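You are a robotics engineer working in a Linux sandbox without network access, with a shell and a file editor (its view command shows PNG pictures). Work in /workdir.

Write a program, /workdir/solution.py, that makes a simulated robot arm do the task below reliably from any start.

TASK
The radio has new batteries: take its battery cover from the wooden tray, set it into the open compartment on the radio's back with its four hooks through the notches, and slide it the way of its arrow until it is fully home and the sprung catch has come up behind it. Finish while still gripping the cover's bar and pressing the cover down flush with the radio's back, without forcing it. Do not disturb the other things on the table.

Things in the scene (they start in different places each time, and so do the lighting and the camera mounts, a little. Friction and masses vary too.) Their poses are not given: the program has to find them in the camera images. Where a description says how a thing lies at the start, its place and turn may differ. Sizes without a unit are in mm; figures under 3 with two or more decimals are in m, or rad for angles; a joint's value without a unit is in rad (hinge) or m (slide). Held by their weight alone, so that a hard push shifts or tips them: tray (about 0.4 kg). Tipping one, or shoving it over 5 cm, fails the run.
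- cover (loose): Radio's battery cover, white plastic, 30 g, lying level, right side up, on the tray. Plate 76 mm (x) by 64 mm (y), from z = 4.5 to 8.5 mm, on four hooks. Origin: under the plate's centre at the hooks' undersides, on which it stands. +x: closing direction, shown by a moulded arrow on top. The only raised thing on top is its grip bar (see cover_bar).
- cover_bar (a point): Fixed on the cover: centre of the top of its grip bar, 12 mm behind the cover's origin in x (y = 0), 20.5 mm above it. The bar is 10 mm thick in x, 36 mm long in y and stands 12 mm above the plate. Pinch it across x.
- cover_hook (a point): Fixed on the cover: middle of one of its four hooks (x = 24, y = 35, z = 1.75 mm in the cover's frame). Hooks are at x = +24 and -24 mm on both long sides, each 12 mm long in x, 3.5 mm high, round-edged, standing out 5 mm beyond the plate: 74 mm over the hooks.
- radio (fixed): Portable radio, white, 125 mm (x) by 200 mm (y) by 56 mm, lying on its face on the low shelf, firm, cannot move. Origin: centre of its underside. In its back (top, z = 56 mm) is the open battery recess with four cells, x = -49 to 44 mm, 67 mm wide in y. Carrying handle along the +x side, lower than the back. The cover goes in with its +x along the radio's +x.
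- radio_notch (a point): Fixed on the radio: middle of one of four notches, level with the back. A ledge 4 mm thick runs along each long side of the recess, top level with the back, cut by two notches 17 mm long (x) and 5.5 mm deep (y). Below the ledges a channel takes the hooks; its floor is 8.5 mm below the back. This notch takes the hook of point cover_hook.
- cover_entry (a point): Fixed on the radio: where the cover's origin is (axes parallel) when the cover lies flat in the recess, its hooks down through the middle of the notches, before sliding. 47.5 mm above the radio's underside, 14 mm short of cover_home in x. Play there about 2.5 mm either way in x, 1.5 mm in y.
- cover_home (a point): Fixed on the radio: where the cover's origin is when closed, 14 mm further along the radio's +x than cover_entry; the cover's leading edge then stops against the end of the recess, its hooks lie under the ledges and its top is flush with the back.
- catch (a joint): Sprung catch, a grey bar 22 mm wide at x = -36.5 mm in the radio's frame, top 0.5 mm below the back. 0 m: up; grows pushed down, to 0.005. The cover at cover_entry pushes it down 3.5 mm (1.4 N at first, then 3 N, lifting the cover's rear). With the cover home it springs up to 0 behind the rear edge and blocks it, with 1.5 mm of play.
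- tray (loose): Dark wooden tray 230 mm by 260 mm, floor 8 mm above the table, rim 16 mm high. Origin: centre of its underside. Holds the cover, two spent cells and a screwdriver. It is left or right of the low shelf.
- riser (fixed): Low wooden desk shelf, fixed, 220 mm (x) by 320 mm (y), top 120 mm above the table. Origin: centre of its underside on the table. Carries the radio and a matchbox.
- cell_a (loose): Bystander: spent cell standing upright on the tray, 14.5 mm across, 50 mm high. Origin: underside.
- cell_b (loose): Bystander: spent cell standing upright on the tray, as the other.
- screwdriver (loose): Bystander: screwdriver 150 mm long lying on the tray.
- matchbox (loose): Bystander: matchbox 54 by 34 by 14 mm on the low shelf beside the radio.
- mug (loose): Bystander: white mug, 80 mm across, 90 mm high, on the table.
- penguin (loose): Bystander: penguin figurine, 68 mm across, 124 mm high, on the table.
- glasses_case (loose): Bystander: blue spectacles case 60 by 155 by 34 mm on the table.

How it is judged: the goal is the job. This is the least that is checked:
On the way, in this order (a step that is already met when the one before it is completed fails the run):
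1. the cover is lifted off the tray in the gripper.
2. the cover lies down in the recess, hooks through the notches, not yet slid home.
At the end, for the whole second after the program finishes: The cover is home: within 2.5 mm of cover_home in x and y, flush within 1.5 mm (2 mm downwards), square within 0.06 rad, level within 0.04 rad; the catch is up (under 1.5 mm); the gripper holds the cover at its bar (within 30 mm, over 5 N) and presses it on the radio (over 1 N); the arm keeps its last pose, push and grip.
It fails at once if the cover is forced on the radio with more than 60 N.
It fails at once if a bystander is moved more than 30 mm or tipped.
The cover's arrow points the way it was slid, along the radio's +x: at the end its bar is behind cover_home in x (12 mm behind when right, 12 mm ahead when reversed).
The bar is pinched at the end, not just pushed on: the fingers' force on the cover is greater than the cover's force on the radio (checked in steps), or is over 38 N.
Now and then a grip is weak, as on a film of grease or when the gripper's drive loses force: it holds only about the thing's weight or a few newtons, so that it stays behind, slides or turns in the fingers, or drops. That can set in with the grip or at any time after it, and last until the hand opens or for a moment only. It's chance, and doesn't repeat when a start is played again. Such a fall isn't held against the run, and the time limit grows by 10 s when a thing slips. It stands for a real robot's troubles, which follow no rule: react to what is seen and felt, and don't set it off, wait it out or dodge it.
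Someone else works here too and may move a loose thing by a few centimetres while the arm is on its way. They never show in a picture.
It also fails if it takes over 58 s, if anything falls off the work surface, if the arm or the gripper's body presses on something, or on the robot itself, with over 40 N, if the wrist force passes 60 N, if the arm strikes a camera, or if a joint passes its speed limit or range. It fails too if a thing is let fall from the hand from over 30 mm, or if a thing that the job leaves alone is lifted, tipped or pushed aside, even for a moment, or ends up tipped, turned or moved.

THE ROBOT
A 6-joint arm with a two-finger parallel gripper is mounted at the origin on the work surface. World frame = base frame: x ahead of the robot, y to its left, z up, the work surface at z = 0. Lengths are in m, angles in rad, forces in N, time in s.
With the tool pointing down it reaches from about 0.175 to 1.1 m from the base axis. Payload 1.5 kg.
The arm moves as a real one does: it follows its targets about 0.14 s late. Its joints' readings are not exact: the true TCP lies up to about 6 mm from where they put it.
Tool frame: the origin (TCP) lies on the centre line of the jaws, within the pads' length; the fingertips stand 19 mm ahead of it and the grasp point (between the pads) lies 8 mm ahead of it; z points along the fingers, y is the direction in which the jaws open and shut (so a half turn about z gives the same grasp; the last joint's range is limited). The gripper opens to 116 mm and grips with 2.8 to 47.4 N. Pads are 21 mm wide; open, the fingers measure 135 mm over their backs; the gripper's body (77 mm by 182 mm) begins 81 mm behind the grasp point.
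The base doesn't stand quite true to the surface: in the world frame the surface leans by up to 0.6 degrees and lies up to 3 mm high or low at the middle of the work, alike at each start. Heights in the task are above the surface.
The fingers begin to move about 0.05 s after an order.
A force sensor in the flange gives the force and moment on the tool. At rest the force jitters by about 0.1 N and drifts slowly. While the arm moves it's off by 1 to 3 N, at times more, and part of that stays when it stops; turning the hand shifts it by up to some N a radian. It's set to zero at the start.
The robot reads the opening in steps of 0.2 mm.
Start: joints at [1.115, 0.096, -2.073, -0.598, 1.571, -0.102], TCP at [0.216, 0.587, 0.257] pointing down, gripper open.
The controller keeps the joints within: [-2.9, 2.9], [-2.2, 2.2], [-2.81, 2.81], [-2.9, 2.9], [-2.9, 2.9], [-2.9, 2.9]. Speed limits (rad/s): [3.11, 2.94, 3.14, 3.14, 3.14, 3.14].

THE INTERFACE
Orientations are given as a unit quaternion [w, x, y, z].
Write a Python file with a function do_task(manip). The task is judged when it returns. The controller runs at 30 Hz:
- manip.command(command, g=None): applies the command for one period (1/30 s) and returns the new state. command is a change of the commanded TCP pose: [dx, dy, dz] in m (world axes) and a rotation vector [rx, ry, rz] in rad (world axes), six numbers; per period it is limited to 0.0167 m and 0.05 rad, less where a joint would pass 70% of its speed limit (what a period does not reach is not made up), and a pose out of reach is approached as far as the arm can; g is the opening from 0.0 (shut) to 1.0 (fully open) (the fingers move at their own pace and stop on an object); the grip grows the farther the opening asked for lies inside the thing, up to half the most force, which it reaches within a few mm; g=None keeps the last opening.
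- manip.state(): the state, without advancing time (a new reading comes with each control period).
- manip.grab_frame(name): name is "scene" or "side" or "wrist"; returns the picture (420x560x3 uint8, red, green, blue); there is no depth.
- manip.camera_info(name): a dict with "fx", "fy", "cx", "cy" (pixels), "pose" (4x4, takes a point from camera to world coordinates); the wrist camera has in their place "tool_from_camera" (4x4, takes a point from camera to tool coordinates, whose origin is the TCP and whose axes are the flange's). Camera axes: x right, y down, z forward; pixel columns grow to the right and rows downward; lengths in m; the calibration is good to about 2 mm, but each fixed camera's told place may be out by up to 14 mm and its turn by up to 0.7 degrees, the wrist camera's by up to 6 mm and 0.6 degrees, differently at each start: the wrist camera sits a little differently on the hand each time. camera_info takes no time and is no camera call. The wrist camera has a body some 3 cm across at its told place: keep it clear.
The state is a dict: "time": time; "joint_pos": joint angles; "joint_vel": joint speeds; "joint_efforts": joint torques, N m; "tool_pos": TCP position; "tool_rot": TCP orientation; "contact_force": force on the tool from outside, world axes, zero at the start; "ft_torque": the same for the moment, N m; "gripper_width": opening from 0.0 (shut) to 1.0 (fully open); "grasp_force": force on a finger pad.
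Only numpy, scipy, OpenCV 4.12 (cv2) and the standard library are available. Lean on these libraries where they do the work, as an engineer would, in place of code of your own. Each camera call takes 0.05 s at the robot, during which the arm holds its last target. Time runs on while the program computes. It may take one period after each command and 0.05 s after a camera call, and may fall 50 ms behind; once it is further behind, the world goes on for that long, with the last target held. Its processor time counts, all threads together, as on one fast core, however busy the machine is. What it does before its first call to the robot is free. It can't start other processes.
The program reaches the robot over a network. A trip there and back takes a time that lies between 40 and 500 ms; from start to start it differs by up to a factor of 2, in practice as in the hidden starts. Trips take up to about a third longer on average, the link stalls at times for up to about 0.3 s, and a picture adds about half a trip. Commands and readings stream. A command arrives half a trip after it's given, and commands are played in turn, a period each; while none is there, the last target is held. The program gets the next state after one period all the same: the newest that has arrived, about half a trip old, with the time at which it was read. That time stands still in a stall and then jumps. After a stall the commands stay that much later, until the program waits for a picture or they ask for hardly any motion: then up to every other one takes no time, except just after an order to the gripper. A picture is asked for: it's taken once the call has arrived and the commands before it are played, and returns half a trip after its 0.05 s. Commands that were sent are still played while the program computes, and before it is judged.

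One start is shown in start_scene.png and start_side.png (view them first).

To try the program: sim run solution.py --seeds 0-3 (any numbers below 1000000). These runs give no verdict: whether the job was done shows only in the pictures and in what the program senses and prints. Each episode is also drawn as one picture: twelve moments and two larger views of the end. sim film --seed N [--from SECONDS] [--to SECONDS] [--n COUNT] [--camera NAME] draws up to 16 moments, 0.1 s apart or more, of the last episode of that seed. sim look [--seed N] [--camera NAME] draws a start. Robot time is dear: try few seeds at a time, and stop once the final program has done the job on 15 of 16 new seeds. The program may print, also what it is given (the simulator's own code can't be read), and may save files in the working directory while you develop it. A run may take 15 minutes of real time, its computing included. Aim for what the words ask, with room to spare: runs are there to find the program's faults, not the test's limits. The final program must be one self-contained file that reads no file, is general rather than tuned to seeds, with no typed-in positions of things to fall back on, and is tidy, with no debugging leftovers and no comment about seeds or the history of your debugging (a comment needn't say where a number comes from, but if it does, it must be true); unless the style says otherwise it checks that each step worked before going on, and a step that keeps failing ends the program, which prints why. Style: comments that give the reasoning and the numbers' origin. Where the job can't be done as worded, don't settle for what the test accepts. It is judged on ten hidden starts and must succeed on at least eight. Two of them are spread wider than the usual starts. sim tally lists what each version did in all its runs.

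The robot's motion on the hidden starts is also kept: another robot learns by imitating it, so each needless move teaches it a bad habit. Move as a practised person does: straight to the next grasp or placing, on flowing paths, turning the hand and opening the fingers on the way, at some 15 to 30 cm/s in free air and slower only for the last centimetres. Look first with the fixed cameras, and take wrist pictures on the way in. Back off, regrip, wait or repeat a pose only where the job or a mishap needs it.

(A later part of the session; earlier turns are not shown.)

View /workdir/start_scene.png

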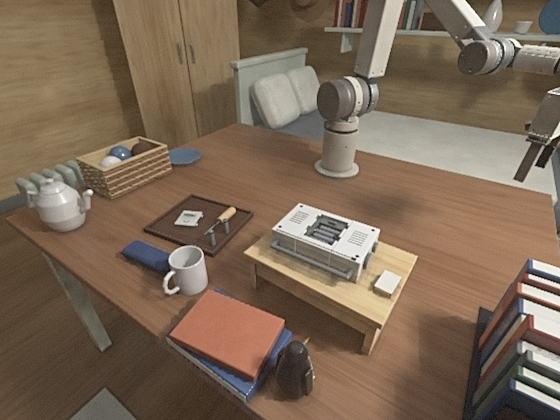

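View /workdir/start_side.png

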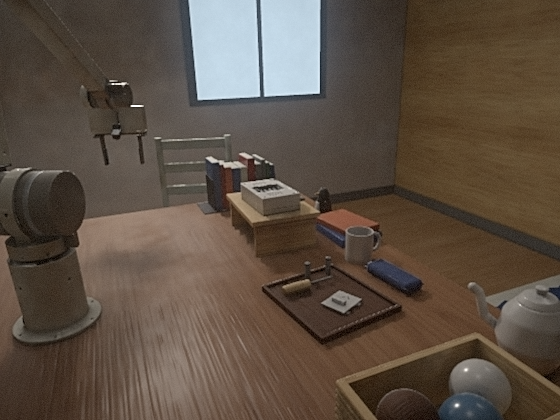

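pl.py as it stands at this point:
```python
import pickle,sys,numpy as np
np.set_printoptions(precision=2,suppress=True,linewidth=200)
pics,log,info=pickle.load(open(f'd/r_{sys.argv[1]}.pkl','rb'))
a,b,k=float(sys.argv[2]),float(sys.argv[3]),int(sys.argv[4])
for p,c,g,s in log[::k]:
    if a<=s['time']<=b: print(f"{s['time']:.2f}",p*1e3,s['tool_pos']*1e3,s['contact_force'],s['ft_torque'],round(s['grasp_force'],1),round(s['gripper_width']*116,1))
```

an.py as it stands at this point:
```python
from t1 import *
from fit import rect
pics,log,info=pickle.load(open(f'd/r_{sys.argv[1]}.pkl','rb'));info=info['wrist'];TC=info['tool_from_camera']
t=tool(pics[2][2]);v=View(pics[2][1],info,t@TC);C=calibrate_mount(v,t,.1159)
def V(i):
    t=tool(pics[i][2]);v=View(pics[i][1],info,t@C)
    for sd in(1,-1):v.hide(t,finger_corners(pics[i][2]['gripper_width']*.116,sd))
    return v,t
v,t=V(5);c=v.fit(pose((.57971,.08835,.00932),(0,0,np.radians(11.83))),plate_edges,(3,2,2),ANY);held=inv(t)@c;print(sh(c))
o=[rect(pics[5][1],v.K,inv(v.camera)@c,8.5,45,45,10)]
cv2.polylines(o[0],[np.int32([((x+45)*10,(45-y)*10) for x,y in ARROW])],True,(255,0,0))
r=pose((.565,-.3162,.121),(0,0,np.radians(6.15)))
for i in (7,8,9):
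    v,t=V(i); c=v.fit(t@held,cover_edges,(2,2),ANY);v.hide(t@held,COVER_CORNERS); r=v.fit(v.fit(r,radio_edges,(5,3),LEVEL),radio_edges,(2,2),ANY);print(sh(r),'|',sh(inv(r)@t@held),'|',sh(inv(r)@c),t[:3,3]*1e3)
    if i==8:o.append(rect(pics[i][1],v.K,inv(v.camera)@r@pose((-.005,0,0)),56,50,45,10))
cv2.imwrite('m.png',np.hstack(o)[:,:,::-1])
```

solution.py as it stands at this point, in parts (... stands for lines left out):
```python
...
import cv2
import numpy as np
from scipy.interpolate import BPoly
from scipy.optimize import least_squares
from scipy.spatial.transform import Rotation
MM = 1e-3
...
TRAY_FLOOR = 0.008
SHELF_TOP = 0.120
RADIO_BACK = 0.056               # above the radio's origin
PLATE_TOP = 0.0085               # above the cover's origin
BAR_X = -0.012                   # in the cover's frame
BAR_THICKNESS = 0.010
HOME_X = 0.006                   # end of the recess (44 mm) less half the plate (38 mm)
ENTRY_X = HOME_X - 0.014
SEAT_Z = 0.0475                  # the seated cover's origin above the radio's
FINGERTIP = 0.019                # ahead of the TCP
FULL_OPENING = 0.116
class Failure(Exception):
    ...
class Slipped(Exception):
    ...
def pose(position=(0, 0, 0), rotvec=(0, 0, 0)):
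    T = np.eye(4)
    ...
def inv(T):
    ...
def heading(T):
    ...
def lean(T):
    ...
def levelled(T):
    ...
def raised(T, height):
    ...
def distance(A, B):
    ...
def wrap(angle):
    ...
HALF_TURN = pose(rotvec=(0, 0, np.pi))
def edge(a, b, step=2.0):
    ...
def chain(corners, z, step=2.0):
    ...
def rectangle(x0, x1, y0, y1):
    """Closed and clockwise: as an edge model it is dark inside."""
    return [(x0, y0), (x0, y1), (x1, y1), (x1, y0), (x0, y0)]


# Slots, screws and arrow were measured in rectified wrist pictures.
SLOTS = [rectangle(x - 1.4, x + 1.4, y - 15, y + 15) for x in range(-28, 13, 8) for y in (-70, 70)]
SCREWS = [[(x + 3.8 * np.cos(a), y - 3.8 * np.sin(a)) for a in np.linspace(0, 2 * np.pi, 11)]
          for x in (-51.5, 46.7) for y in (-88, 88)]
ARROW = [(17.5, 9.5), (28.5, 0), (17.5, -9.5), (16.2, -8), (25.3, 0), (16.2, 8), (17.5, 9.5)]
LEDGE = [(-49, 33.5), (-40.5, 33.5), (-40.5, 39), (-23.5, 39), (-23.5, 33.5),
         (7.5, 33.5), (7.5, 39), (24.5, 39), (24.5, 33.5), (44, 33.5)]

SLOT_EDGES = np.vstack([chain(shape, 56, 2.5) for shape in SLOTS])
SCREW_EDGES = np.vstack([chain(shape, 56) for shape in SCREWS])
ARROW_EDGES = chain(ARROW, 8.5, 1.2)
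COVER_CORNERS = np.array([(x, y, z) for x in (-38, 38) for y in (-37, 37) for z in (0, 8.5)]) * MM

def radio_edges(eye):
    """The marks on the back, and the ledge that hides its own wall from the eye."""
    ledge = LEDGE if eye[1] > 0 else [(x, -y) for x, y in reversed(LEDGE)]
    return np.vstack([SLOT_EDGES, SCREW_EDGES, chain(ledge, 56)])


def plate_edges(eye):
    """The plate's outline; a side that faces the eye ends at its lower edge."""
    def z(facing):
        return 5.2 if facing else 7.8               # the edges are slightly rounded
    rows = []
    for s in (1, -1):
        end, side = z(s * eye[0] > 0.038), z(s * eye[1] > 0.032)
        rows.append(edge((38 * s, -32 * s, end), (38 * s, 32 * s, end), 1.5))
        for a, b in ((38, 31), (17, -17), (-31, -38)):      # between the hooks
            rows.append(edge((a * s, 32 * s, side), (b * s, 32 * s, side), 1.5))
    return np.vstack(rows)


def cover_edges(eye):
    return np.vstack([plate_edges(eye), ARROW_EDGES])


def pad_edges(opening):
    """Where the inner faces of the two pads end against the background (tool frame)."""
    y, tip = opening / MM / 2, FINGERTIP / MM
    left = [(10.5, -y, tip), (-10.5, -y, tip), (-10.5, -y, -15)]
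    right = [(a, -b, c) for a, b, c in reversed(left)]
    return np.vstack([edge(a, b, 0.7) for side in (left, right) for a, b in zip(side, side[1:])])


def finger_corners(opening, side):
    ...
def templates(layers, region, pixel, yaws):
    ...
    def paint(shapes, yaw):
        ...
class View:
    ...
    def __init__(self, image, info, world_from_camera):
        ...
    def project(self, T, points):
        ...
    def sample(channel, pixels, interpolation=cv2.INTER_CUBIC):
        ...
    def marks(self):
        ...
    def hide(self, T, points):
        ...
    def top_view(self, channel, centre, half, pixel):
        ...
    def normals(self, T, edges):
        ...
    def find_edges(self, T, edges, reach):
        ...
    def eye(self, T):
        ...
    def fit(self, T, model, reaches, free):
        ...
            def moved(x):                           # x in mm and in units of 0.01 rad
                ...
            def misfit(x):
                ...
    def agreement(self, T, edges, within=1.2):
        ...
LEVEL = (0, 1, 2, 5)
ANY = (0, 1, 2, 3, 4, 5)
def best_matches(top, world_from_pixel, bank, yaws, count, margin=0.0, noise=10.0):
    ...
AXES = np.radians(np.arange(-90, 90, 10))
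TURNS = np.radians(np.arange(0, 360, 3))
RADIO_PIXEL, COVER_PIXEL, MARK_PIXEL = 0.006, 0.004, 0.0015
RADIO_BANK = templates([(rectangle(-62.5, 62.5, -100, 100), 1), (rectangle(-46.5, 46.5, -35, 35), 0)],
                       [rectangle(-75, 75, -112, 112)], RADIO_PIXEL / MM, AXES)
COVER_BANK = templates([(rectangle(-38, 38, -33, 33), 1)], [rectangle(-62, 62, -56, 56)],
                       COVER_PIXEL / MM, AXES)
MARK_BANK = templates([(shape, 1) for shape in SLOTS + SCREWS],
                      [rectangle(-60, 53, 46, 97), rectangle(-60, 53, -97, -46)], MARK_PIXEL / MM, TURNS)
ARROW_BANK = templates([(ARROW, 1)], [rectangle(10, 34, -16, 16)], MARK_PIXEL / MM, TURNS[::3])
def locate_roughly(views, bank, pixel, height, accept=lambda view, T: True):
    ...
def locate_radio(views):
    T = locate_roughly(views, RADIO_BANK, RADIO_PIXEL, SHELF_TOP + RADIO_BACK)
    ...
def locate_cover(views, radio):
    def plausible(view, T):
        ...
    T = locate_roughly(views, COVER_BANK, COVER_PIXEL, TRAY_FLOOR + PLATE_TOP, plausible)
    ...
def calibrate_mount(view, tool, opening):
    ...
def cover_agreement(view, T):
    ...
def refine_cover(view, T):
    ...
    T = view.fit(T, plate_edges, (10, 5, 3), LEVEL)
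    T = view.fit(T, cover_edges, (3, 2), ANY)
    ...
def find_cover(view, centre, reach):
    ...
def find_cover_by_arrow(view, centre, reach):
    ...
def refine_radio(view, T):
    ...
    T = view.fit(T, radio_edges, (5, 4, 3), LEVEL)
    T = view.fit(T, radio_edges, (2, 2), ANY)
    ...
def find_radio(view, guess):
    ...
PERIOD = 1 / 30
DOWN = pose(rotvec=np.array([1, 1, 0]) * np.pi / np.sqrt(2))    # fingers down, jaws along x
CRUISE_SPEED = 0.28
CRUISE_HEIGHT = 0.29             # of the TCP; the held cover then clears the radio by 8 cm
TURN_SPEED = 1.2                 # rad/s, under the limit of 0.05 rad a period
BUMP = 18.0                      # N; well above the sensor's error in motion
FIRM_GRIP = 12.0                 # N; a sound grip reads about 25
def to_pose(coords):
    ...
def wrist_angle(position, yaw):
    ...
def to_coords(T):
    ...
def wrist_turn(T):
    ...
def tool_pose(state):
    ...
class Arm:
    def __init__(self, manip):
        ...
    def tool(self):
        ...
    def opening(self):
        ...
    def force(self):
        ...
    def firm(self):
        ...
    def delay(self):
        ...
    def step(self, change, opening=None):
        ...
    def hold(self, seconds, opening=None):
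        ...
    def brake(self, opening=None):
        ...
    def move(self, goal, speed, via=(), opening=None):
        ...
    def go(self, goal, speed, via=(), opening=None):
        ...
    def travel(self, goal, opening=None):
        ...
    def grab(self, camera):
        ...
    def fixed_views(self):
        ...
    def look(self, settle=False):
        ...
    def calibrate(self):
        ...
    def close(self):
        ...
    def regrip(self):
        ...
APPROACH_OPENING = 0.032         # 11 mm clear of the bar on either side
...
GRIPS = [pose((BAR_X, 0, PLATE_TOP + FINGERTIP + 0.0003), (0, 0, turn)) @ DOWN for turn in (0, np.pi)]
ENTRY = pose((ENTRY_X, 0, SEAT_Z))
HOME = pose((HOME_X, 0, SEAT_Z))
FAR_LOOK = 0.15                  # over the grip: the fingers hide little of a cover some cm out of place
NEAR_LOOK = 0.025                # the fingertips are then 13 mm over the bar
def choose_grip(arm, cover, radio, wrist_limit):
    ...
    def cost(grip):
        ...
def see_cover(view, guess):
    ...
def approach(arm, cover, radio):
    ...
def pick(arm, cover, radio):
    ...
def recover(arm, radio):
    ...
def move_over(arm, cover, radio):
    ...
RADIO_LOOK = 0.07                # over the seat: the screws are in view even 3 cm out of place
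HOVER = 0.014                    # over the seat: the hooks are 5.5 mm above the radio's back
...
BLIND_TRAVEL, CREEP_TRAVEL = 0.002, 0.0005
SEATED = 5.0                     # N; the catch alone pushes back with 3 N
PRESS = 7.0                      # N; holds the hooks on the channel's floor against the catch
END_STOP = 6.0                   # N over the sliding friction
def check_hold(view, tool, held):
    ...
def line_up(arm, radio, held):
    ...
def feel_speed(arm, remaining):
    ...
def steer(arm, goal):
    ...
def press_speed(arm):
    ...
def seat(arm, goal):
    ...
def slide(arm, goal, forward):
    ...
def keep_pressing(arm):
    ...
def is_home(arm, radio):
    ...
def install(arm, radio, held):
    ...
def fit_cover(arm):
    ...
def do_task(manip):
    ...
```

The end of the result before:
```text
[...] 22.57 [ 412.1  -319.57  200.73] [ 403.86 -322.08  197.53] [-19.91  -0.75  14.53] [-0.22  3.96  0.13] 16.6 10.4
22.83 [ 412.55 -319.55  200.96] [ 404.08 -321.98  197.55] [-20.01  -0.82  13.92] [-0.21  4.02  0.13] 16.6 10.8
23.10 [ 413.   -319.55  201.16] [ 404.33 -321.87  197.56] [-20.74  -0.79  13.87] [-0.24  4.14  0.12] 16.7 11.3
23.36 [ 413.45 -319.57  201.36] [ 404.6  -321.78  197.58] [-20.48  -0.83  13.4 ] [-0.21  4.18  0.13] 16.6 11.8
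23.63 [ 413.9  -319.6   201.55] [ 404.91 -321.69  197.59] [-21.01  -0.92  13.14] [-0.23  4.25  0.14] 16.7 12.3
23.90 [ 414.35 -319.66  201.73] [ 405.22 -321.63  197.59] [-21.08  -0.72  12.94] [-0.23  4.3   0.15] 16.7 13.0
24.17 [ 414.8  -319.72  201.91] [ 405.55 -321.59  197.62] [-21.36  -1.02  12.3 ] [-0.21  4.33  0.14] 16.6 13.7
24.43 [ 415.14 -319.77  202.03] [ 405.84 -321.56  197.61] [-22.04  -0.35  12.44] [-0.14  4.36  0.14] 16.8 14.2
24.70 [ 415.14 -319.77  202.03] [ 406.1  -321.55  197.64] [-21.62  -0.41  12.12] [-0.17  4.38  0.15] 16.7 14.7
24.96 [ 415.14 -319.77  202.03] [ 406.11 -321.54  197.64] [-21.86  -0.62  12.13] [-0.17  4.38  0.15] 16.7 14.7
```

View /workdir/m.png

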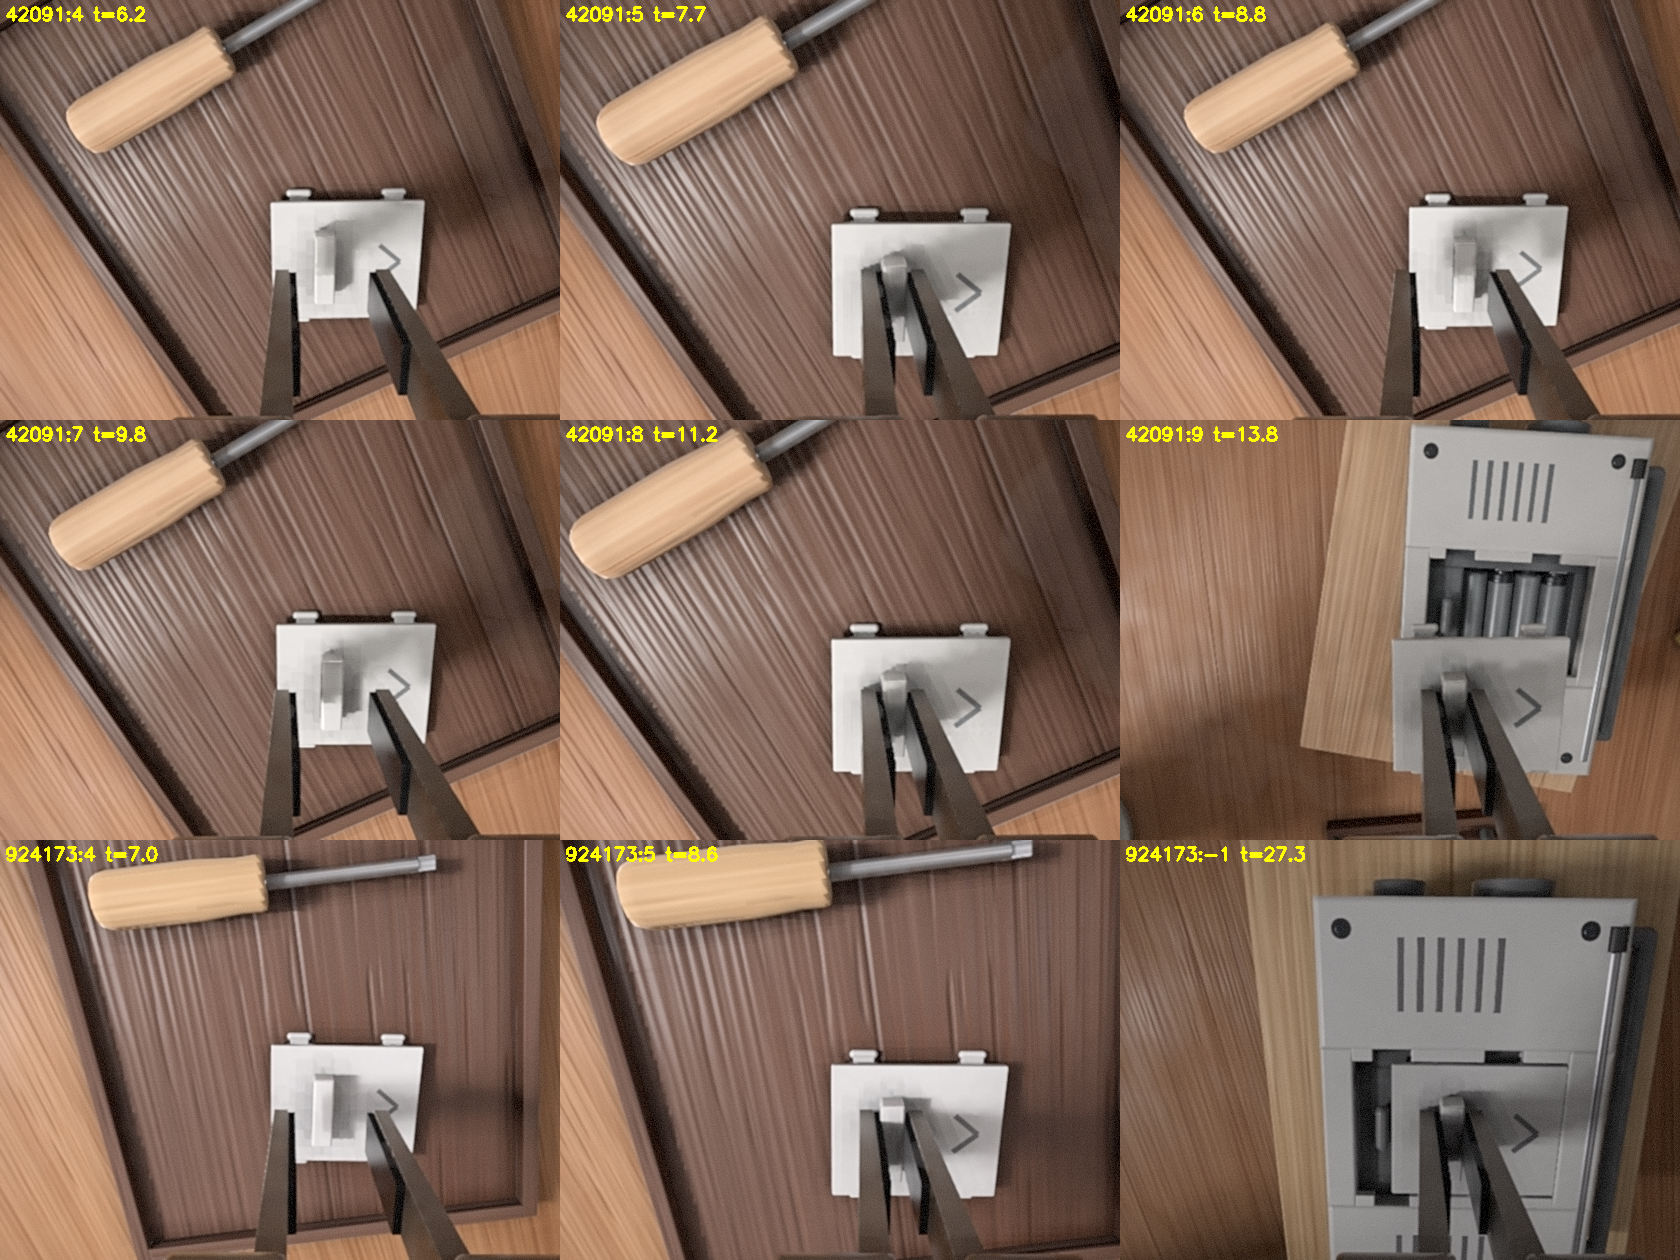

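```bash
cd /workdir; cat > jt.py <<'E'
import pickle,sys,numpy as np
np.set_printoptions(precision=2,suppress=True,linewidth=200)
L=[pickle.load(open(f'd/r_{n}.pkl','rb'))[1] for n in (613174,42091,541327,924173)]
S=[l[3] for x in L for l in x]
Q=np.array([s['joint_pos'] for s in S]);P=np.array([s['tool_pos'] for s in S])
def feat(Q):
    a=Q[:,1];b=a-Q[:,2];c=b+Q[:,3]
    return np.c_[np.sin(a),np.cos(a),np.sin(b),np.cos(b),np.sin(c),np.cos(c),np.ones(len(a))]
r=P[:,0]*np.cos(Q[:,0])+P[:,1]*np.sin(Q[:,0]); l=-P[:,0]*np.sin(Q[:,0])+P[:,1]*np.cos(Q[:,0])
W=np.linalg.lstsq(feat(Q),np.c_[r,P[:,2]],rcond=1e-6)[0];print(W.T*1e3,abs(feat(Q)@W-np.c_[r,P[:,2]]).max(),l.mean())
def fk(q):
    r,z=(feat(q[None])@W)[0];c,s=np.cos(q[0]),np.sin(q[0]);return np.array([r*c-l.mean()*s,r*s+l.mean()*c,z,q[1]-q[2]+q[3]])
from scipy.optimize import least_squares
log=pickle.load(open(f'd/r_{sys.argv[1]}.pkl','rb'))[1]
for i in range(9,len(log),int(sys.argv[4])):
    s=log[i][3]
    if not float(sys.argv[2])<s['time']<float(sys.argv[3]):continue
    p=log[i-9][0];q=s['joint_pos'][:4]
    qc=least_squares(lambda x:fk(x)-np.r_[p,np.pi/2],q).x
    print(f"{s['time']:.2f} err mrad",(qc-q)*1e3,'q',(q*1e3)%100,'eff',s['joint_efforts'][:5],'F',s['contact_force'])
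E
python3 jt.py 613174 11 20 5
```

```text
[[ 472.81    0.    493.73   -0.    166.91  222.32    1.63]
 [   0.    472.81    0.02  493.71 -293.09  168.24  357.77]] 9.380471506864607e-06 0.06393853982808659
11.12 err mrad [-0.68  0.98  0.31  1.26] q [73.95 73.39 97.49 92.96] eff [-11.7   -5.1    8.09  -4.17  -0.17] F [1.47 1.64 0.04]
11.28 err mrad [-0.21  1.69  0.3  -0.84] q [72.6  77.2  96.11 89.16] eff [-9.24 -9.14  8.29 -4.26  0.15] F [ 1.39  1.33 -0.09]
11.45 err mrad [-0.12  0.92  0.21  0.07] q [72.24 79.37 95.78 86.43] eff [-9.53 -8.03  7.92 -4.22  0.4 ] F [ 1.48  1.3  -0.12]
11.62 err mrad [-0.17  0.87  0.19  0.03] q [72.24 81.43 95.14 83.79] eff [-9.17 -8.18  7.95 -4.21  0.64] F [ 1.06  1.44 -0.26]
11.78 err mrad [-0.12  0.82  0.21  0.04] q [72.24 83.5  94.44 81.1 ] eff [-8.73 -8.26  7.94 -4.21  0.56] F [ 1.41  1.3  -0.43]
11.95 err mrad [-0.05  0.8   0.21  0.01] q [72.24 85.48 93.72 78.43] eff [-8.26 -8.28  7.92 -4.21  0.57] F [1.19 1.12 0.02]
12.12 err mrad [-0.01  0.81  0.23  0.04] q [72.23 87.45 92.97 75.71] eff [-7.75 -8.32  7.89 -4.22  0.57] F [ 1.32  1.35 -0.03]
12.28 err mrad [0.01 0.82 0.22 0.04] q [72.24 89.39 92.23 73.01] eff [-7.22 -8.36  7.86 -4.21  0.58] F [ 1.36  1.38 -0.04]
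12.45 err mrad [ 0.02  1.   -0.05  0.34] q [72.25 91.18 91.77 70.  ] eff [-6.65 -7.42  7.18 -4.07  0.57] F [0.99 1.59 1.94]
12.62 err mrad [ 0.04  1.   -0.02  0.36] q [72.25 93.13 90.99 67.28] eff [-6.04 -7.36  7.04 -3.97  0.58] F [1.13 1.82 2.52]
12.78 err mrad [ 0.08  1.08 -0.06  0.27] q [72.23 94.97 90.23 64.65] eff [-5.42 -7.12  6.71 -3.88  0.59] F [0.92 1.88 2.77]
12.95 err mrad [ 0.09  1.44 -0.39  0.62] q [72.25 96.48 89.73 61.59] eff [-4.81 -5.29  5.74 -3.53  0.59] F [-0.33  3.35  7.3 ]
13.12 err mrad [ 0.11  2.23 -0.96  0.2 ] q [72.25 96.88 89.74 60.26] eff [-4.21 -6.71  5.75 -3.33  0.6 ] F [0.12 2.97 7.31]
13.28 err mrad [ 0.44  1.43 -0.59  1.39] q [72.25 96.86 89.75 60.28] eff [-0.98 -8.18  8.29 -2.56  0.6 ] F [-0.04  3.05  7.33]
13.44 err mrad [1.83 1.51 1.46 3.31] q [72.25 96.88 89.74 60.29] eff [ 2.74 -3.17 10.94 -2.24  0.6 ] F [-0.18  2.86  7.2 ]
13.62 err mrad [3.37 2.6  3.12 3.88] q [72.25 97.24 89.92 60.11] eff [ 6.82  0.13 13.87 -2.04  0.6 ] F [-2.43  4.76 16.48]
13.78 err mrad [4.92 3.61 4.52 4.31] q [72.26 97.67 90.35 60.07] eff [10.73  2.45 15.32 -1.87  0.51] F [-2.89  5.29 18.54]
13.94 err mrad [5.81 3.63 4.84 4.9 ] q [72.92 98.96 91.9  60.04] eff [11.36  0.7  15.53 -1.6   0.54] F [-3.75  1.79 16.34]
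14.12 err mrad [6.12 3.24 5.   5.73] q [74.2   0.44 93.67 60.06] eff [11.76 -0.32 15.89 -1.26  0.54] F [-2.87  0.36 14.6 ]
14.28 err mrad [6.27 2.96 5.24 6.5 ] q [75.63  1.85 95.36 60.09] eff [11.79 -1.05 16.29 -0.95  0.55] F [-2.79  0.3  13.62]
14.45 err mrad [6.29 2.76 5.51 7.22] q [77.12  3.28 97.04 60.1 ] eff [11.67 -1.54 16.73 -0.67  0.54] F [-2.9   0.23 12.4 ]
14.62 err mrad [6.23 2.61 5.76 7.89] q [78.65  4.74 98.8  60.12] eff [11.48 -1.97 17.1  -0.41  0.53] F [-2.66  0.47 11.75]
14.78 err mrad [6.19 2.49 6.01 8.5 ] q [80.09  6.28  0.62 60.16] eff [11.31 -2.38 17.45 -0.15  0.55] F [-2.3   0.37 11.47]
14.95 err mrad [6.16 2.4  6.26 9.13] q [81.47  7.85  2.49 60.16] eff [11.07 -2.98 17.68  0.09  0.54] F [-2.25  0.73 10.79]
15.12 err mrad [6.24 2.52 6.71 9.72] q [82.53  9.05  3.94 60.16] eff [10.72 -3.64 17.76  0.27  0.55] F [-1.61  0.67  9.83]
15.28 err mrad [ 6.22  2.49  6.91 10.07] q [83.14  9.71  4.73 60.17] eff [10.54 -3.93 17.89  0.4   0.54] F [-0.67  0.54  8.74]
15.45 err mrad [ 6.15  2.4   6.98 10.32] q [83.53 10.15  5.26 60.17] eff [10.39 -4.05 18.06  0.5   0.54] F [-0.22  0.46  8.56]
15.61 err mrad [ 6.07  2.37  7.07 10.53] q [83.89 10.57  5.77 60.17] eff [10.16 -4.25 18.12  0.57  0.54] F [0.16 1.05 8.18]
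15.78 err mrad [ 5.96  2.27  7.07 10.71] q [84.27 11.08  6.38 60.2 ] eff [ 9.86 -4.49 18.17  0.66  0.53] F [-0.26  1.15  7.73]
15.94 err mrad [ 5.91  2.28  7.15 10.91] q [84.58 11.51  6.93 60.18] eff [ 9.76 -4.61 18.22  0.73  0.55] F [0.77 1.19 7.71]
16.12 err mrad [ 5.84  2.22  6.96 10.36] q [84.9  12.02  7.73 60.9 ] eff [ 9.73 -4.59 17.91  0.45  0.54] F [0.98 1.06 7.25]
16.28 err mrad [ 5.83  2.24  7.01 10.22] q [85.17 12.46  8.31 61.2 ] eff [ 9.74 -4.43 18.09  0.43  0.53] F [0.33 1.14 7.95]
16.44 err mrad [ 5.91  2.37  7.12 10.01] q [85.33 12.79  8.83 61.57] eff [ 9.93 -4.12 18.22  0.33  0.54] F [-0.72  1.61  8.9 ]
16.62 err mrad [5.94 2.39 7.13 9.94] q [85.55 13.24  9.44 61.81] eff [ 9.96 -4.23 18.26  0.35  0.54] F [-0.26  1.72  8.78]
16.78 err mrad [5.93 2.32 7.14 9.98] q [85.81 13.73 10.05 61.97] eff [ 9.94 -4.44 18.28  0.35  0.55] F [-0.53  1.36  8.32]
16.95 err mrad [5.93 2.3  7.21 9.92] q [86.07 14.17 10.61 62.23] eff [10.07 -4.4  18.36  0.3   0.53] F [-1.42  1.21  9.1 ]
17.12 err mrad [6.08 2.44 7.33 9.58] q [86.2  14.45 11.1  62.76] eff [10.48 -3.79 18.55  0.19  0.53] F [-2.11  1.55  9.66]
17.28 err mrad [6.19 2.49 7.42 9.47] q [86.35 14.82 11.62 63.06] eff [10.62 -3.92 18.64  0.16  0.54] F [-2.19  1.58  9.71]
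17.45 err mrad [6.23 2.47 7.45 9.49] q [86.59 15.22 12.2  63.26] eff [10.72 -4.08 18.68  0.17  0.54] F [-2.24  1.44  9.4 ]
17.62 err mrad [6.25 2.41 7.47 9.52] q [86.86 15.65 12.77 63.47] eff [10.75 -4.25 18.73  0.16  0.54] F [-2.1   1.23  8.8 ]
17.78 err mrad [6.28 2.35 7.5  9.49] q [87.12 16.08 13.34 63.71] eff [10.79 -4.36 18.76  0.17  0.54] F [-1.71  1.3   8.74]
17.95 err mrad [6.28 2.34 7.53 9.49] q [87.41 16.48 13.9  63.92] eff [10.81 -4.45 18.81  0.16  0.53] F [-1.82  1.19  8.68]
18.12 err mrad [6.29 2.32 7.55 9.46] q [87.69 16.89 14.48 64.15] eff [10.83 -4.52 18.86  0.15  0.54] F [-1.5   0.87  8.51]
18.28 err mrad [6.43 2.46 7.68 9.01] q [87.83 17.14 14.93 64.8 ] eff [11.44 -3.61 19.11 -0.04  0.54] F [-3.87  1.02 10.45]
18.45 err mrad [6.67 2.72 7.88 8.51] q [87.89 17.28 15.32 65.49] eff [11.96 -2.87 19.42 -0.22  0.54] F [-6.95  1.78 12.17]
18.62 err mrad [6.87 2.93 8.11 7.99] q [87.98 17.43 15.68 66.24] eff [12.45 -2.21 19.75 -0.4   0.6 ] F [-8.17  2.4  13.41]
18.77 err mrad [6.98 3.11 8.34 7.58] q [88.17 17.55 16.05 66.95] eff [12.63 -1.8  20.03 -0.55  0.75] F [-10.09   2.14  14.31]
18.95 err mrad [7.13 3.21 8.56 7.13] q [88.35 17.69 16.44 67.76] eff [13.02 -1.43 20.38 -0.7   0.9 ] F [-11.41   2.54  15.06]
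19.12 err mrad [7.31 3.3  8.76 6.78] q [88.5  17.8  16.84 68.5 ] eff [13.44 -1.22 20.68 -0.83  1.05] F [-12.97   2.38  15.52]
19.28 err mrad [7.47 3.39 8.98 6.39] q [88.67 17.9  17.22 69.32] eff [13.84 -1.01 21.   -0.96  1.18] F [-14.22   2.41  16.15]
19.45 err mrad [7.64 3.44 9.2  6.05] q [88.85 18.01 17.6  70.1 ] eff [14.24 -0.86 21.33 -1.09  1.31] F [-15.09   1.89  16.74]
19.62 err mrad [7.82 3.47 9.45 5.71] q [89.01 18.12 17.97 70.92] eff [14.65 -0.74 21.66 -1.22  1.45] F [-16.31   2.18  16.85]
19.78 err mrad [7.98 3.5  9.67 5.35] q [89.19 18.22 18.37 71.76] eff [15.06 -0.67 21.99 -1.34  1.59] F [-17.42   1.85  17.26]
19.95 err mrad [8.15 3.53 9.9  5.01] q [89.35 18.32 18.77 72.6 ] eff [15.45 -0.63 22.33 -1.47  1.72] F [-18.38   1.93  17.32]
```

```bash
cd /workdir; python3 pl.py 541327 6 14.5 6 | awk '{print $1,$(NF-1),$NF}' | paste -sd'|'; cat > an.py <<'E'
import pickle,sys
from solution import *
np.set_printoptions(precision=2,suppress=True,linewidth=170)
def sh(T): return 'None' if T is None else f"{T[:3,3]*1e3} {np.degrees(Rotation.from_matrix(T[:3,:3]).as_rotvec())}"
def draw(v,T,E):
    im=cv2.resize((v.image*(.7+.3*v.clear[...,None])).astype('u1'),None,fx=3,fy=3,interpolation=cv2.INTER_CUBIC)
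    for T,E in zip(T,E):
        if T is None: continue
        _,_,o,f,vis=v.find_edges(T,E,2)
        for p,g,w in zip(v.project(T,E[:,:3]),f&(abs(o)<1.2),vis): cv2.circle(im,tuple(int(x) for x in p*3+1.5),1,(0,255,0) if g else (255,0,0) if w else (0,0,255),-1)
    return im[:,:,::-1]
class Run:
    def __init__(s,n):
        s.pics,s.log,info=pickle.load(open(f'd/r_{n}.pkl','rb'));s.info=info['wrist'];TC=s.info['tool_from_camera']
        t=tool_pose(s.pics[2][2]);s.C=calibrate_mount(View(s.pics[2][1],s.info,t@TC),t,.1159)
    def V(s,i):
        t=tool_pose(s.pics[i][2]);v=View(s.pics[i][1],s.info,t@s.C)
        for sd in(1,-1):v.hide(t,finger_corners(s.pics[i][2]['gripper_width']*.116,sd))
        return v,t
if __name__=='__main__':
  ims=[]
  for n,idx in ((42091,(5,8,9,10)),(924173,(5,8,9,10,11)),(541327,(5,6,7,8)),(613174,(5,6,7))):
    R=Run(n)
    for i in idx:
        v,t=R.V(i); c=t@inv(GRIPS[0])
        a=v.fit(c,plate_edges,(10,5,3),LEVEL); b=v.fit(a,cover_edges,(3,2),ANY)
        a2=v.fit(v.fit(c,lambda e:ARROW_EDGES,(5,3,2),(0,1)),cover_edges,(3,2,2),ANY)
        ar=v.fit(a2,lambda e:ARROW_EDGES,(3,2),(0,1))
        print(n,i,'plate',sh(inv(c)@a),'all',sh(inv(c)@b),round(cover_agreement(v,b),2),'|',sh(inv(c)@a2),round(cover_agreement(v,a2),2),'arrow',(inv(a2)@ar)[:2,3]*1e3)
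        if i in(5,8): ims.append(draw(v,[b],[cover_edges(v.eye(b))])[540:1140,700:1420])
  cv2.imwrite('m.png',np.vstack([np.hstack(ims[:3]),np.hstack(ims[3:6])]))
E
python3 an.py
```

View /workdir/m.png

```text
6.12 1.0 12.5|6.55 23.8 9.7|6.75 23.7 9.7|6.95 23.7 9.7|7.15 23.7 9.7|7.32 23.7 9.7|7.54 23.7 9.7|7.74 23.7 9.7|7.95 23.7 9.7|8.15 23.7 9.7|8.35 23.7 9.7|8.55 23.7 9.7|8.75 23.7 9.7|8.95 17.0 9.9|9.15 16.7 9.9|9.78 16.7 9.9|9.97 16.7 9.9|10.18 16.7 9.9|10.38 16.7 9.9|10.57 16.7 9.9|11.27 16.7 9.9|11.47 16.7 9.9|11.67 16.7 9.9|12.10 16.7 9.9|12.30 16.7 9.9|12.50 16.7 9.9|12.69 16.7 9.9|12.90 16.7 9.9|13.10 16.7 9.9|13.30 16.7 9.9|13.50 16.7 9.9|13.70 16.7 9.9|13.90 16.7 9.9|14.10 16.7 9.9|14.30 17.0 9.9|14.50 16.8 9.9
42091 5 plate [-0.1  -2.54 -0.24] [-0.    0.   -0.49] all [-0.09 -2.33 -0.33] [ 0.72 -0.07 -0.33] 0.57 | [-0.09 -2.33 -0.33] [ 0.72 -0.08 -0.32] 0.59 arrow [0.44 0.63]
42091 8 plate [-0.13 -0.51 -1.15] [-0.  -0.  -0.4] all [-0.38  0.14  0.46] [ 0.04  2.57 -0.43] 0.92 | [-0.4   0.14  0.65] [-0.16  2.95 -0.48] 0.89 arrow [-0.14  0.4 ]
42091 9 plate [-0.01 -0.32 -1.92] [-0.   -0.   -0.53] all [-0.2   0.17 -1.2 ] [ 1.06  1.96 -0.71] 0.74 | [-0.14  0.09 -1.26] [ 0.56  1.49 -0.66] 0.71 arrow [ 0.25 -0.05]
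42091 10 plate [-0.13  0.1  -1.31] [ 0.   -0.   -0.42] all [-0.16  0.21 -1.05] [ 0.11  0.34 -0.44] 0.95 | [-0.16  0.21 -1.04] [ 0.11  0.34 -0.44] 0.94 arrow [ 0.28 -0.13]
924173 5 plate [-0.29 -2.61  0.02] [ 0.   -0.    0.06] all [-0.24 -2.48 -0.26] [ 0.7  -0.48  0.24] 0.57 | [-0.24 -2.47 -0.26] [ 0.7  -0.48  0.25] 0.62 arrow [0.39 0.54]
924173 8 plate [-0.31 -2.53 -0.7 ] [ 0.  -0.  -0.1] all [-0.28 -2.38 -0.88] [ 0.66 -0.34  0.05] 0.68 | [-0.28 -2.38 -0.89] [ 0.66 -0.34  0.05] 0.68 arrow [0.38 0.58]
924173 9 plate [-0.14 -2.8  -0.26] [ 0.    0.   -0.83] all [-0.22 -1.56  0.26] [ 3.34  1.33 -0.29] 0.7 | [-0.21 -1.57  0.25] [ 3.31  1.33 -0.29] 0.7 arrow [0.2  0.32]
924173 10 plate [-0.35 -2.13 -0.69] [-0. -0. -0.] all [-0.62 -1.75  1.08] [ 0.22  2.93 -0.  ] 0.86 | [-0.61 -1.77  1.02] [0.29 2.85 0.02] 0.85 arrow [0.18 0.25]
924173 11 plate [-0.31 -3.64 -2.84] [-0.    0.   -0.24] all [-0.28 -3.49 -2.92] [ 0.73 -0.35 -0.14] 0.49 | [-0.28 -3.49 -2.92] [ 0.73 -0.35 -0.14] 0.49 arrow [1.18 0.59]
541327 5 plate [-0.07 -0.75 -0.7 ] [ 0.   -0.   -0.33] all [-0.26 -0.1   0.6 ] [ 0.66  2.23 -0.24] 0.79 | [-0.31 -0.03  0.96] [ 0.47  2.79 -0.28] 0.87 arrow [0.04 0.41]
541327 6 plate [-0.05 -0.47 -1.63] [-0.  -0.  -0.4] all [-0.26 -0.16  0.07] [-1.    2.55 -0.57] 0.61 | [-0.26 -0.17  0.03] [-0.96  2.49 -0.57] 0.62 arrow [0.15 0.05]
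541327 7 plate [-0.15  0.01 -0.61] [ 0.   -0.   -0.42] all [-0.14  0.31 -0.63] [ 1.09  0.03 -0.28] 0.76 | [-0.17  0.3  -0.43] [ 0.83  0.35 -0.33] 0.89 arrow [ 0.42 -0.18]
541327 8 plate [-0.08 -0.13 -0.94] [-0.   0.  -0.5] all [-0.21  0.22 -0.  ] [ 0.28  1.55 -0.47] 0.89 | [-0.18  0.21 -0.16] [ 0.37  1.3  -0.44] 0.9 arrow [ 0.26 -0.07]
613174 5 plate [-0.   -1.79 -0.51] [-0.    0.   -0.28] all [-0.01 -1.85 -0.43] [-0.42  0.26 -0.36] 1.0 | [-0.01 -1.85 -0.43] [-0.43  0.25 -0.36] 1.0 arrow [ 0.25 -0.15]
613174 6 plate [0.56 0.41 6.48] [ 0.   -0.   -0.57] all [0.79 1.8  4.8 ] [ 7.47 -4.84 -1.2 ] 0.42 | [-0.1  -1.98 -0.5 ] [-0.86  1.41 -0.62] 0.75 arrow [ 0.32 -0.24]
613174 7 plate [ 0.02 -1.94 -1.  ] [-0.    0.   -0.31] all [-0.01 -1.91 -0.7 ] [-0.22  0.48 -0.35] 0.89 | [-0.   -1.92 -0.72] [-0.2   0.4  -0.34] 0.9 arrow [ 0.43 -0.15]
```

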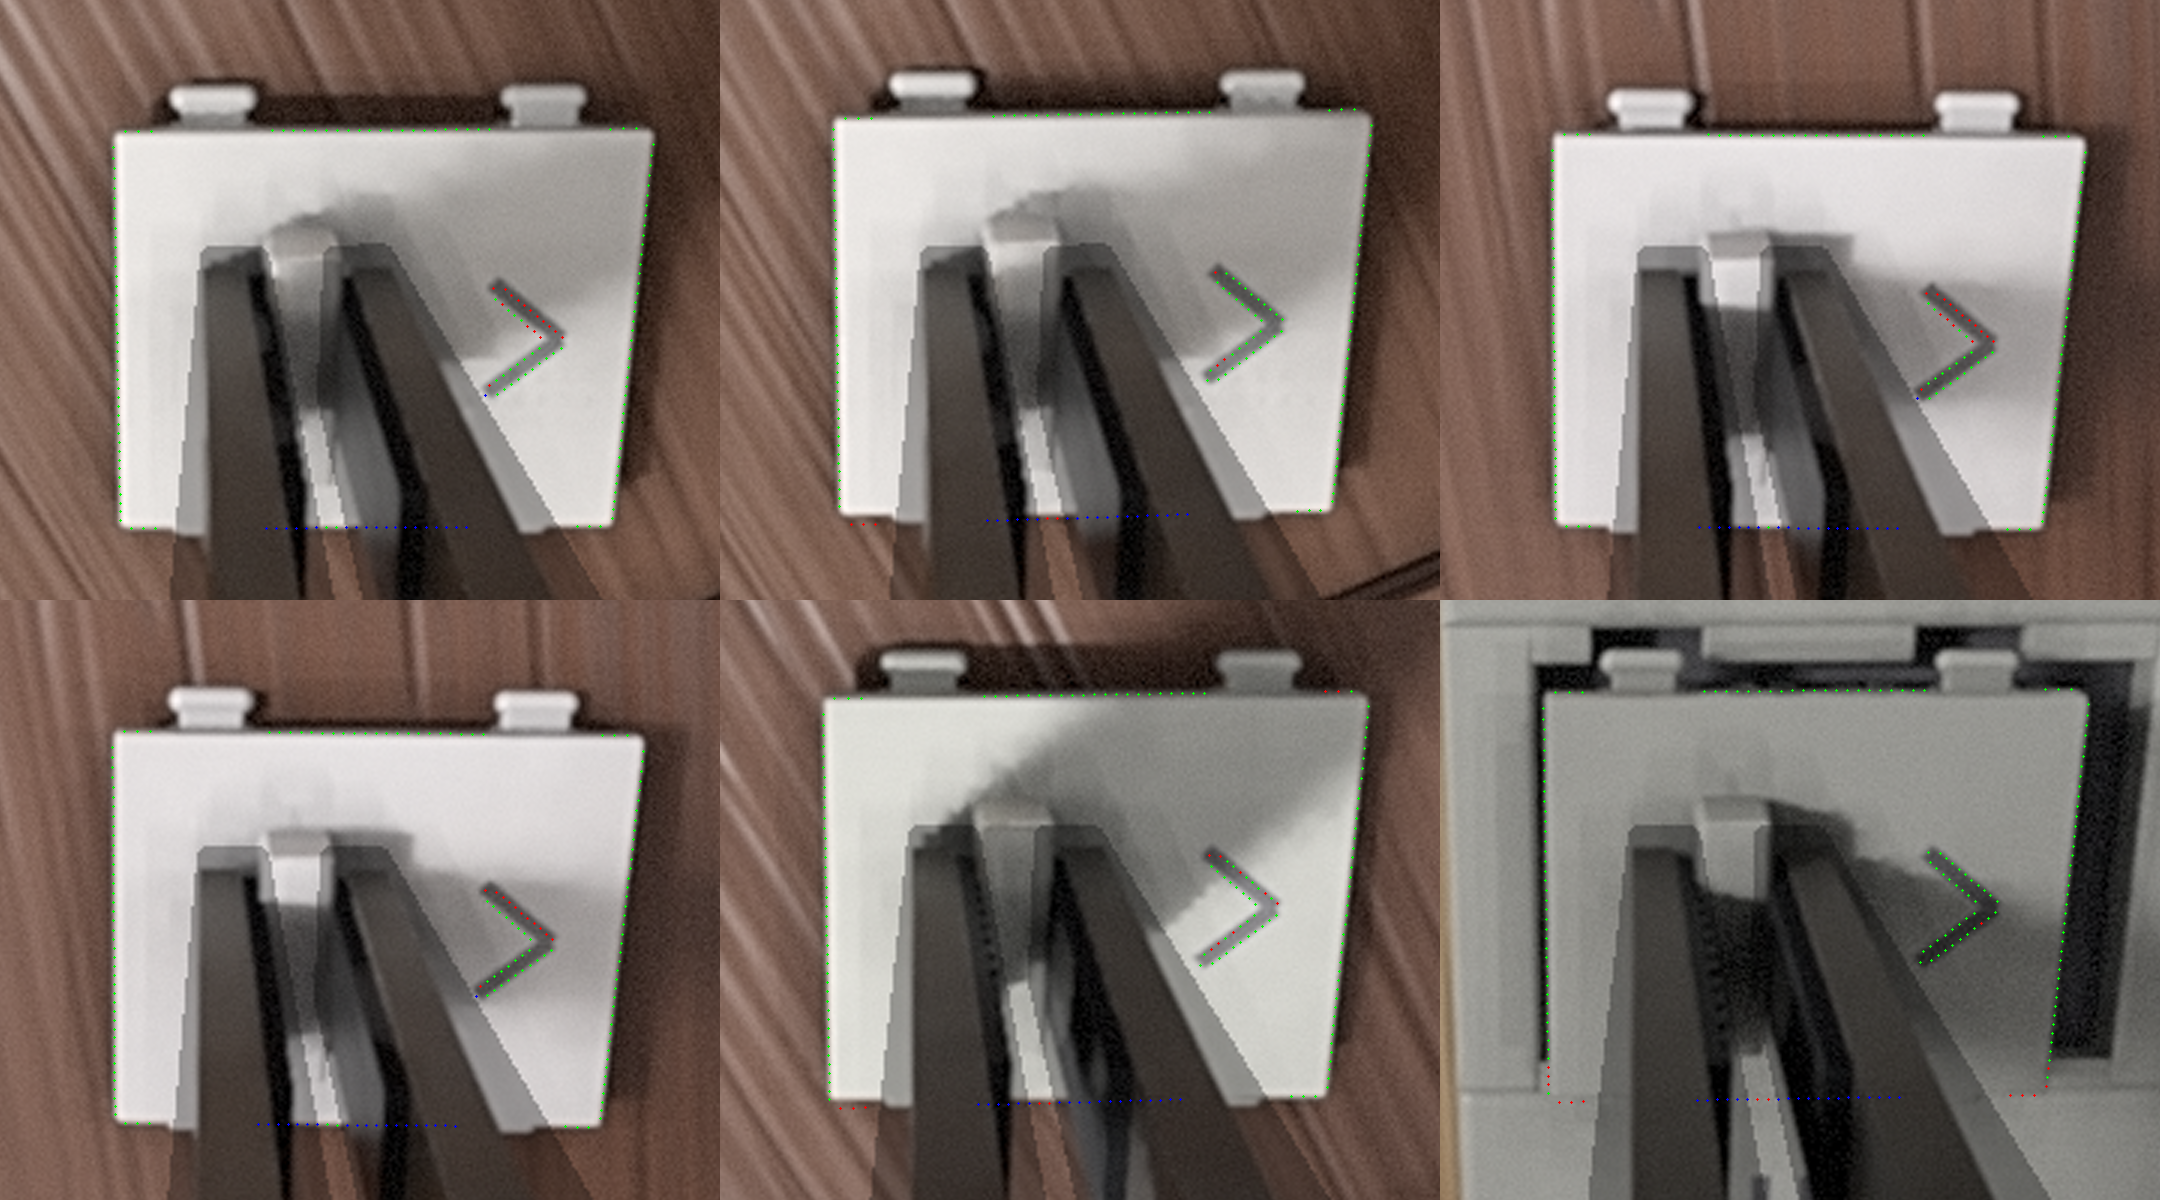

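```bash
cd /workdir; cat > ed.py <<'E'
s=open('solution.py').read()
def rep(a,b):
    global s
    assert s.count(a)==1,(a,s.count(a)); s=s.replace(a,b)
def between(a,b,new):
    global s
    i=s.index(a); j=s.index(b,i); s=s[:i]+new+s[j:]
def save():
    open('solution.py','w').write(s); open('dev.py','w').write(s+open('tail.py').read())
E
python3 - <<'E'
from ed import *
rep("ARROW = [(17.5, 9.5), (28.5, 0), (17.5, -9.5), (16.2, -8), (25.3, 0), (16.2, 8), (17.5, 9.5)]",
    "ARROW = [(17.8, 9.5), (28.8, 0), (17.8, -9.5), (16.5, -8), (25.6, 0), (16.5, 8), (17.8, 9.5)]")
between("def plate_edges","def pad_edges",'''def plate_edges(eye, exact=False):
    """The cover's outline as seen from eye.

    A wall that faces the eye is bright or dark with the lighting, so the outline may be
    at its top or at its foot. It is put half way, and left out of the exact model where it
    runs along the hooks, whose round edges show that side instead.
    """
    rows = []
    for s in (1, -1):
        z = 6.5 if s * eye[0] > 0.038 else 8.0
        rows.append(edge((38 * s, -32 * s, z), (38 * s, 32 * s, z), 1.5))
        facing = s * eye[1] > 0.032
        if not (facing and exact):
            z = 6.5 if facing else 8.0
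            rows += [edge((a * s, 32 * s, z), (b * s, 32 * s, z), 1.5)
                     for a, b in ((38, 31), (17, -17), (-31, -38))]     # between the hooks
        if facing:
            slant = np.arctan2(s * eye[1] - 0.035, eye[2])
            y, z = 35.25 + 1.75 * np.cos(slant), 1.75 - 1.75 * np.sin(slant)
            rows += [edge(((x + 5) * s, y * s, z), ((x - 5) * s, y * s, z), 1.0) for x in (24, -24)]
    return np.vstack(rows)


def cover_edges(eye):
    return np.vstack([plate_edges(eye, exact=True), ARROW_EDGES])


''')
save()
E
cat > an2.py <<'E'
from an import *
for n,idx in ((42091,(4,5,8,9,10)),(924173,(4,5,8,9,10,11)),(541327,(4,5,6,7,8)),(613174,(4,5,6,7))):
    R=Run(n)
    for i in idx:
        v,t=R.V(i); c=t@inv(GRIPS[0])
        if i==4: c=raised(c,-.027)
        a=v.fit(v.fit(c,lambda e:ARROW_EDGES,(5,3,2),(0,1)),cover_edges,(3,2,2),LEVEL) if i>4 else v.fit(v.fit(c,plate_edges,(10,5,3),LEVEL),cover_edges,(3,2),LEVEL)
        b=v.fit(a,cover_edges,(2,2),ANY)
        ar=v.fit(a,lambda e:ARROW_EDGES,(3,2),(0,1))
        E=plate_edges(v.eye(a),True);_,_,o,f,_=v.find_edges(a,E,3)
        g=lambda m:np.median(o[m&f]).round(2) if (m&f).any() else None
        print(n,i,sh(inv(c)@a),'z',(a[2,3]*1e3).round(1),'any',sh(inv(c)@b),'arrow',(inv(a)@ar)[:2,3]*1e3,'hook',g(E[:,1]>.035),'far',g((E[:,1]<-.0319)&(E[:,4]==0)),round(v.agreement(a,E),2),round(v.agreement(a,ARROW_EDGES),2))
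E
python3 an2.py
```

```text
42091 4 [-1.37 -0.83 -5.65] [-0.    0.    0.16] z 9.2 any [-1.45 -0.69 -5.32] [0.13 0.71 0.07] arrow [-0.03  0.19] hook -0.18 far 0.03 1.0 1.0
42091 5 [-0.11 -1.98 -0.36] [-0.    0.   -0.46] z 9.2 any [-0.12 -1.95 -0.29] [-0.08  0.16 -0.5 ] arrow [0.13 0.22] hook -0.13 far 0.06 1.0 0.97
42091 8 [-0.13 -0.17 -1.29] [-0.    0.   -0.41] z 9.1 any [-0.16 -0.11 -1.11] [-0.06  0.38 -0.47] arrow [-0.    0.28] hook -0.09 far 0.16 1.0 0.97
42091 9 [ 0.01 -0.51 -2.09] [-0.   -0.   -0.54] z 235.4 any [-0.2  -0.2  -1.73] [ 1.96  1.96 -0.61] arrow [0.05 0.34] hook -0.52 far 0.3 0.65 0.95
42091 10 [-0.13 -0.14 -1.49] [ 0.   -0.   -0.36] z 185.7 any [-0.15 -0.04 -1.39] [ 0.62  0.22 -0.32] arrow [0.08 0.05] hook -0.16 far -0.48 0.95 1.0
924173 4 [-1.69 -2.3  -5.19] [-0.   -0.   -0.47] z 9.7 any [-1.71 -2.27 -5.13] [ 0.19  0.06 -0.48] arrow [-0.16  0.29] hook -0.16 far -0.02 1.0 1.0
924173 5 [-0.29 -2.07 -0.13] [-0.    0.    0.01] z 9.6 any [-0.26 -2.15 -0.3 ] [-0.16 -0.32  0.04] arrow [0.06 0.09] hook -0.13 far -0.17 1.0 0.95
924173 8 [-0.32 -2.03 -0.83] [ 0.    0.   -0.13] z 9.7 any [-0.29 -2.1  -0.98] [-0.08 -0.28 -0.1 ] arrow [0.06 0.18] hook -0.25 far -0.1 1.0 0.97
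924173 9 [-0.12 -1.81 -0.62] [ 0.    0.   -0.67] z 238.0 any [-0.19 -1.41 -0.19] [ 2.37  0.66 -0.5 ] arrow [-0.06  0.18] hook -0.56 far None 0.86 0.86
924173 10 [-0.35 -2.04 -0.85] [-0.    0.   -0.01] z 184.7 any [-0.36 -1.99 -0.77] [0.26 0.17 0.  ] arrow [0.18 0.08] hook -0.21 far -0.67 0.93 0.97
924173 11 [-0.31 -3.02 -2.8 ] [ 0.    0.   -0.25] z 168.3 any [-0.33 -2.93 -2.65] [ 0.17  0.23 -0.25] arrow [0.78 0.12] hook -0.14 far 0.04 0.86 0.65
541327 4 [ 1.05 -1.8  -4.37] [0.   0.   0.11] z 10.1 any [ 1.02 -1.76 -4.25] [0.23 0.19 0.11] arrow [-0.    0.12] hook -0.34 far 0.0 1.0 1.0
541327 5 [-0.06 -0.27 -0.88] [-0.    0.   -0.34] z 9.7 any [-0.09 -0.17 -0.69] [ 0.31  0.34 -0.33] arrow [0.12 0.24] hook -0.22 far -0.04 1.0 0.97
541327 6 [ 0.01 -0.93 -2.  ] [ 0.   -0.   -0.46] z 231.7 any [-0.09 -0.79 -1.46] [-0.08  1.13 -0.64] arrow [0.3  0.33] hook -0.14 far None 0.58 0.79
541327 7 [-0.15  0.02 -0.78] [ 0.   -0.   -0.49] z 184.0 any [-0.1   0.07 -1.12] [ 0.65 -0.65 -0.37] arrow [ 0.14 -0.03] hook -0.07 far -1.24 0.91 0.97
541327 8 [-0.08 -0.12 -1.11] [-0.    0.   -0.58] z 181.8 any [-0.06 -0.06 -1.28] [ 0.53 -0.28 -0.48] arrow [0.13 0.06] hook -0.03 far -0.77 0.89 1.0
613174 4 [-1.88 -0.8  -3.19] [ 0.    0.   -0.17] z 9.6 any [-1.85 -0.89 -3.38] [-0.74 -0.19 -0.24] arrow [ 0.11 -0.1 ] hook 0.16 far 0.18 1.0 1.0
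613174 5 [-0.01 -1.8  -0.69] [-0.    0.   -0.34] z 9.2 any [-0.   -1.88 -0.75] [-0.55 -0.02 -0.39] arrow [ 0.08 -0.21] hook 0.23 far 0.39 1.0 1.0
613174 6 [-0.03 -2.01 -1.47] [ 0.   -0.   -0.67] z 233.6 any [ 0.05 -2.12 -1.78] [-0.15 -0.77 -0.52] arrow [ 0.33 -0.23] hook 0.04 far -0.17 0.73 0.89
613174 7 [ 0.01 -1.82 -1.09] [ 0.    0.   -0.39] z 182.6 any [ 0.05 -1.9  -1.31] [-0.14 -0.52 -0.32] arrow [ 0.27 -0.29] hook 0.1 far -0.16 0.9 0.95
```

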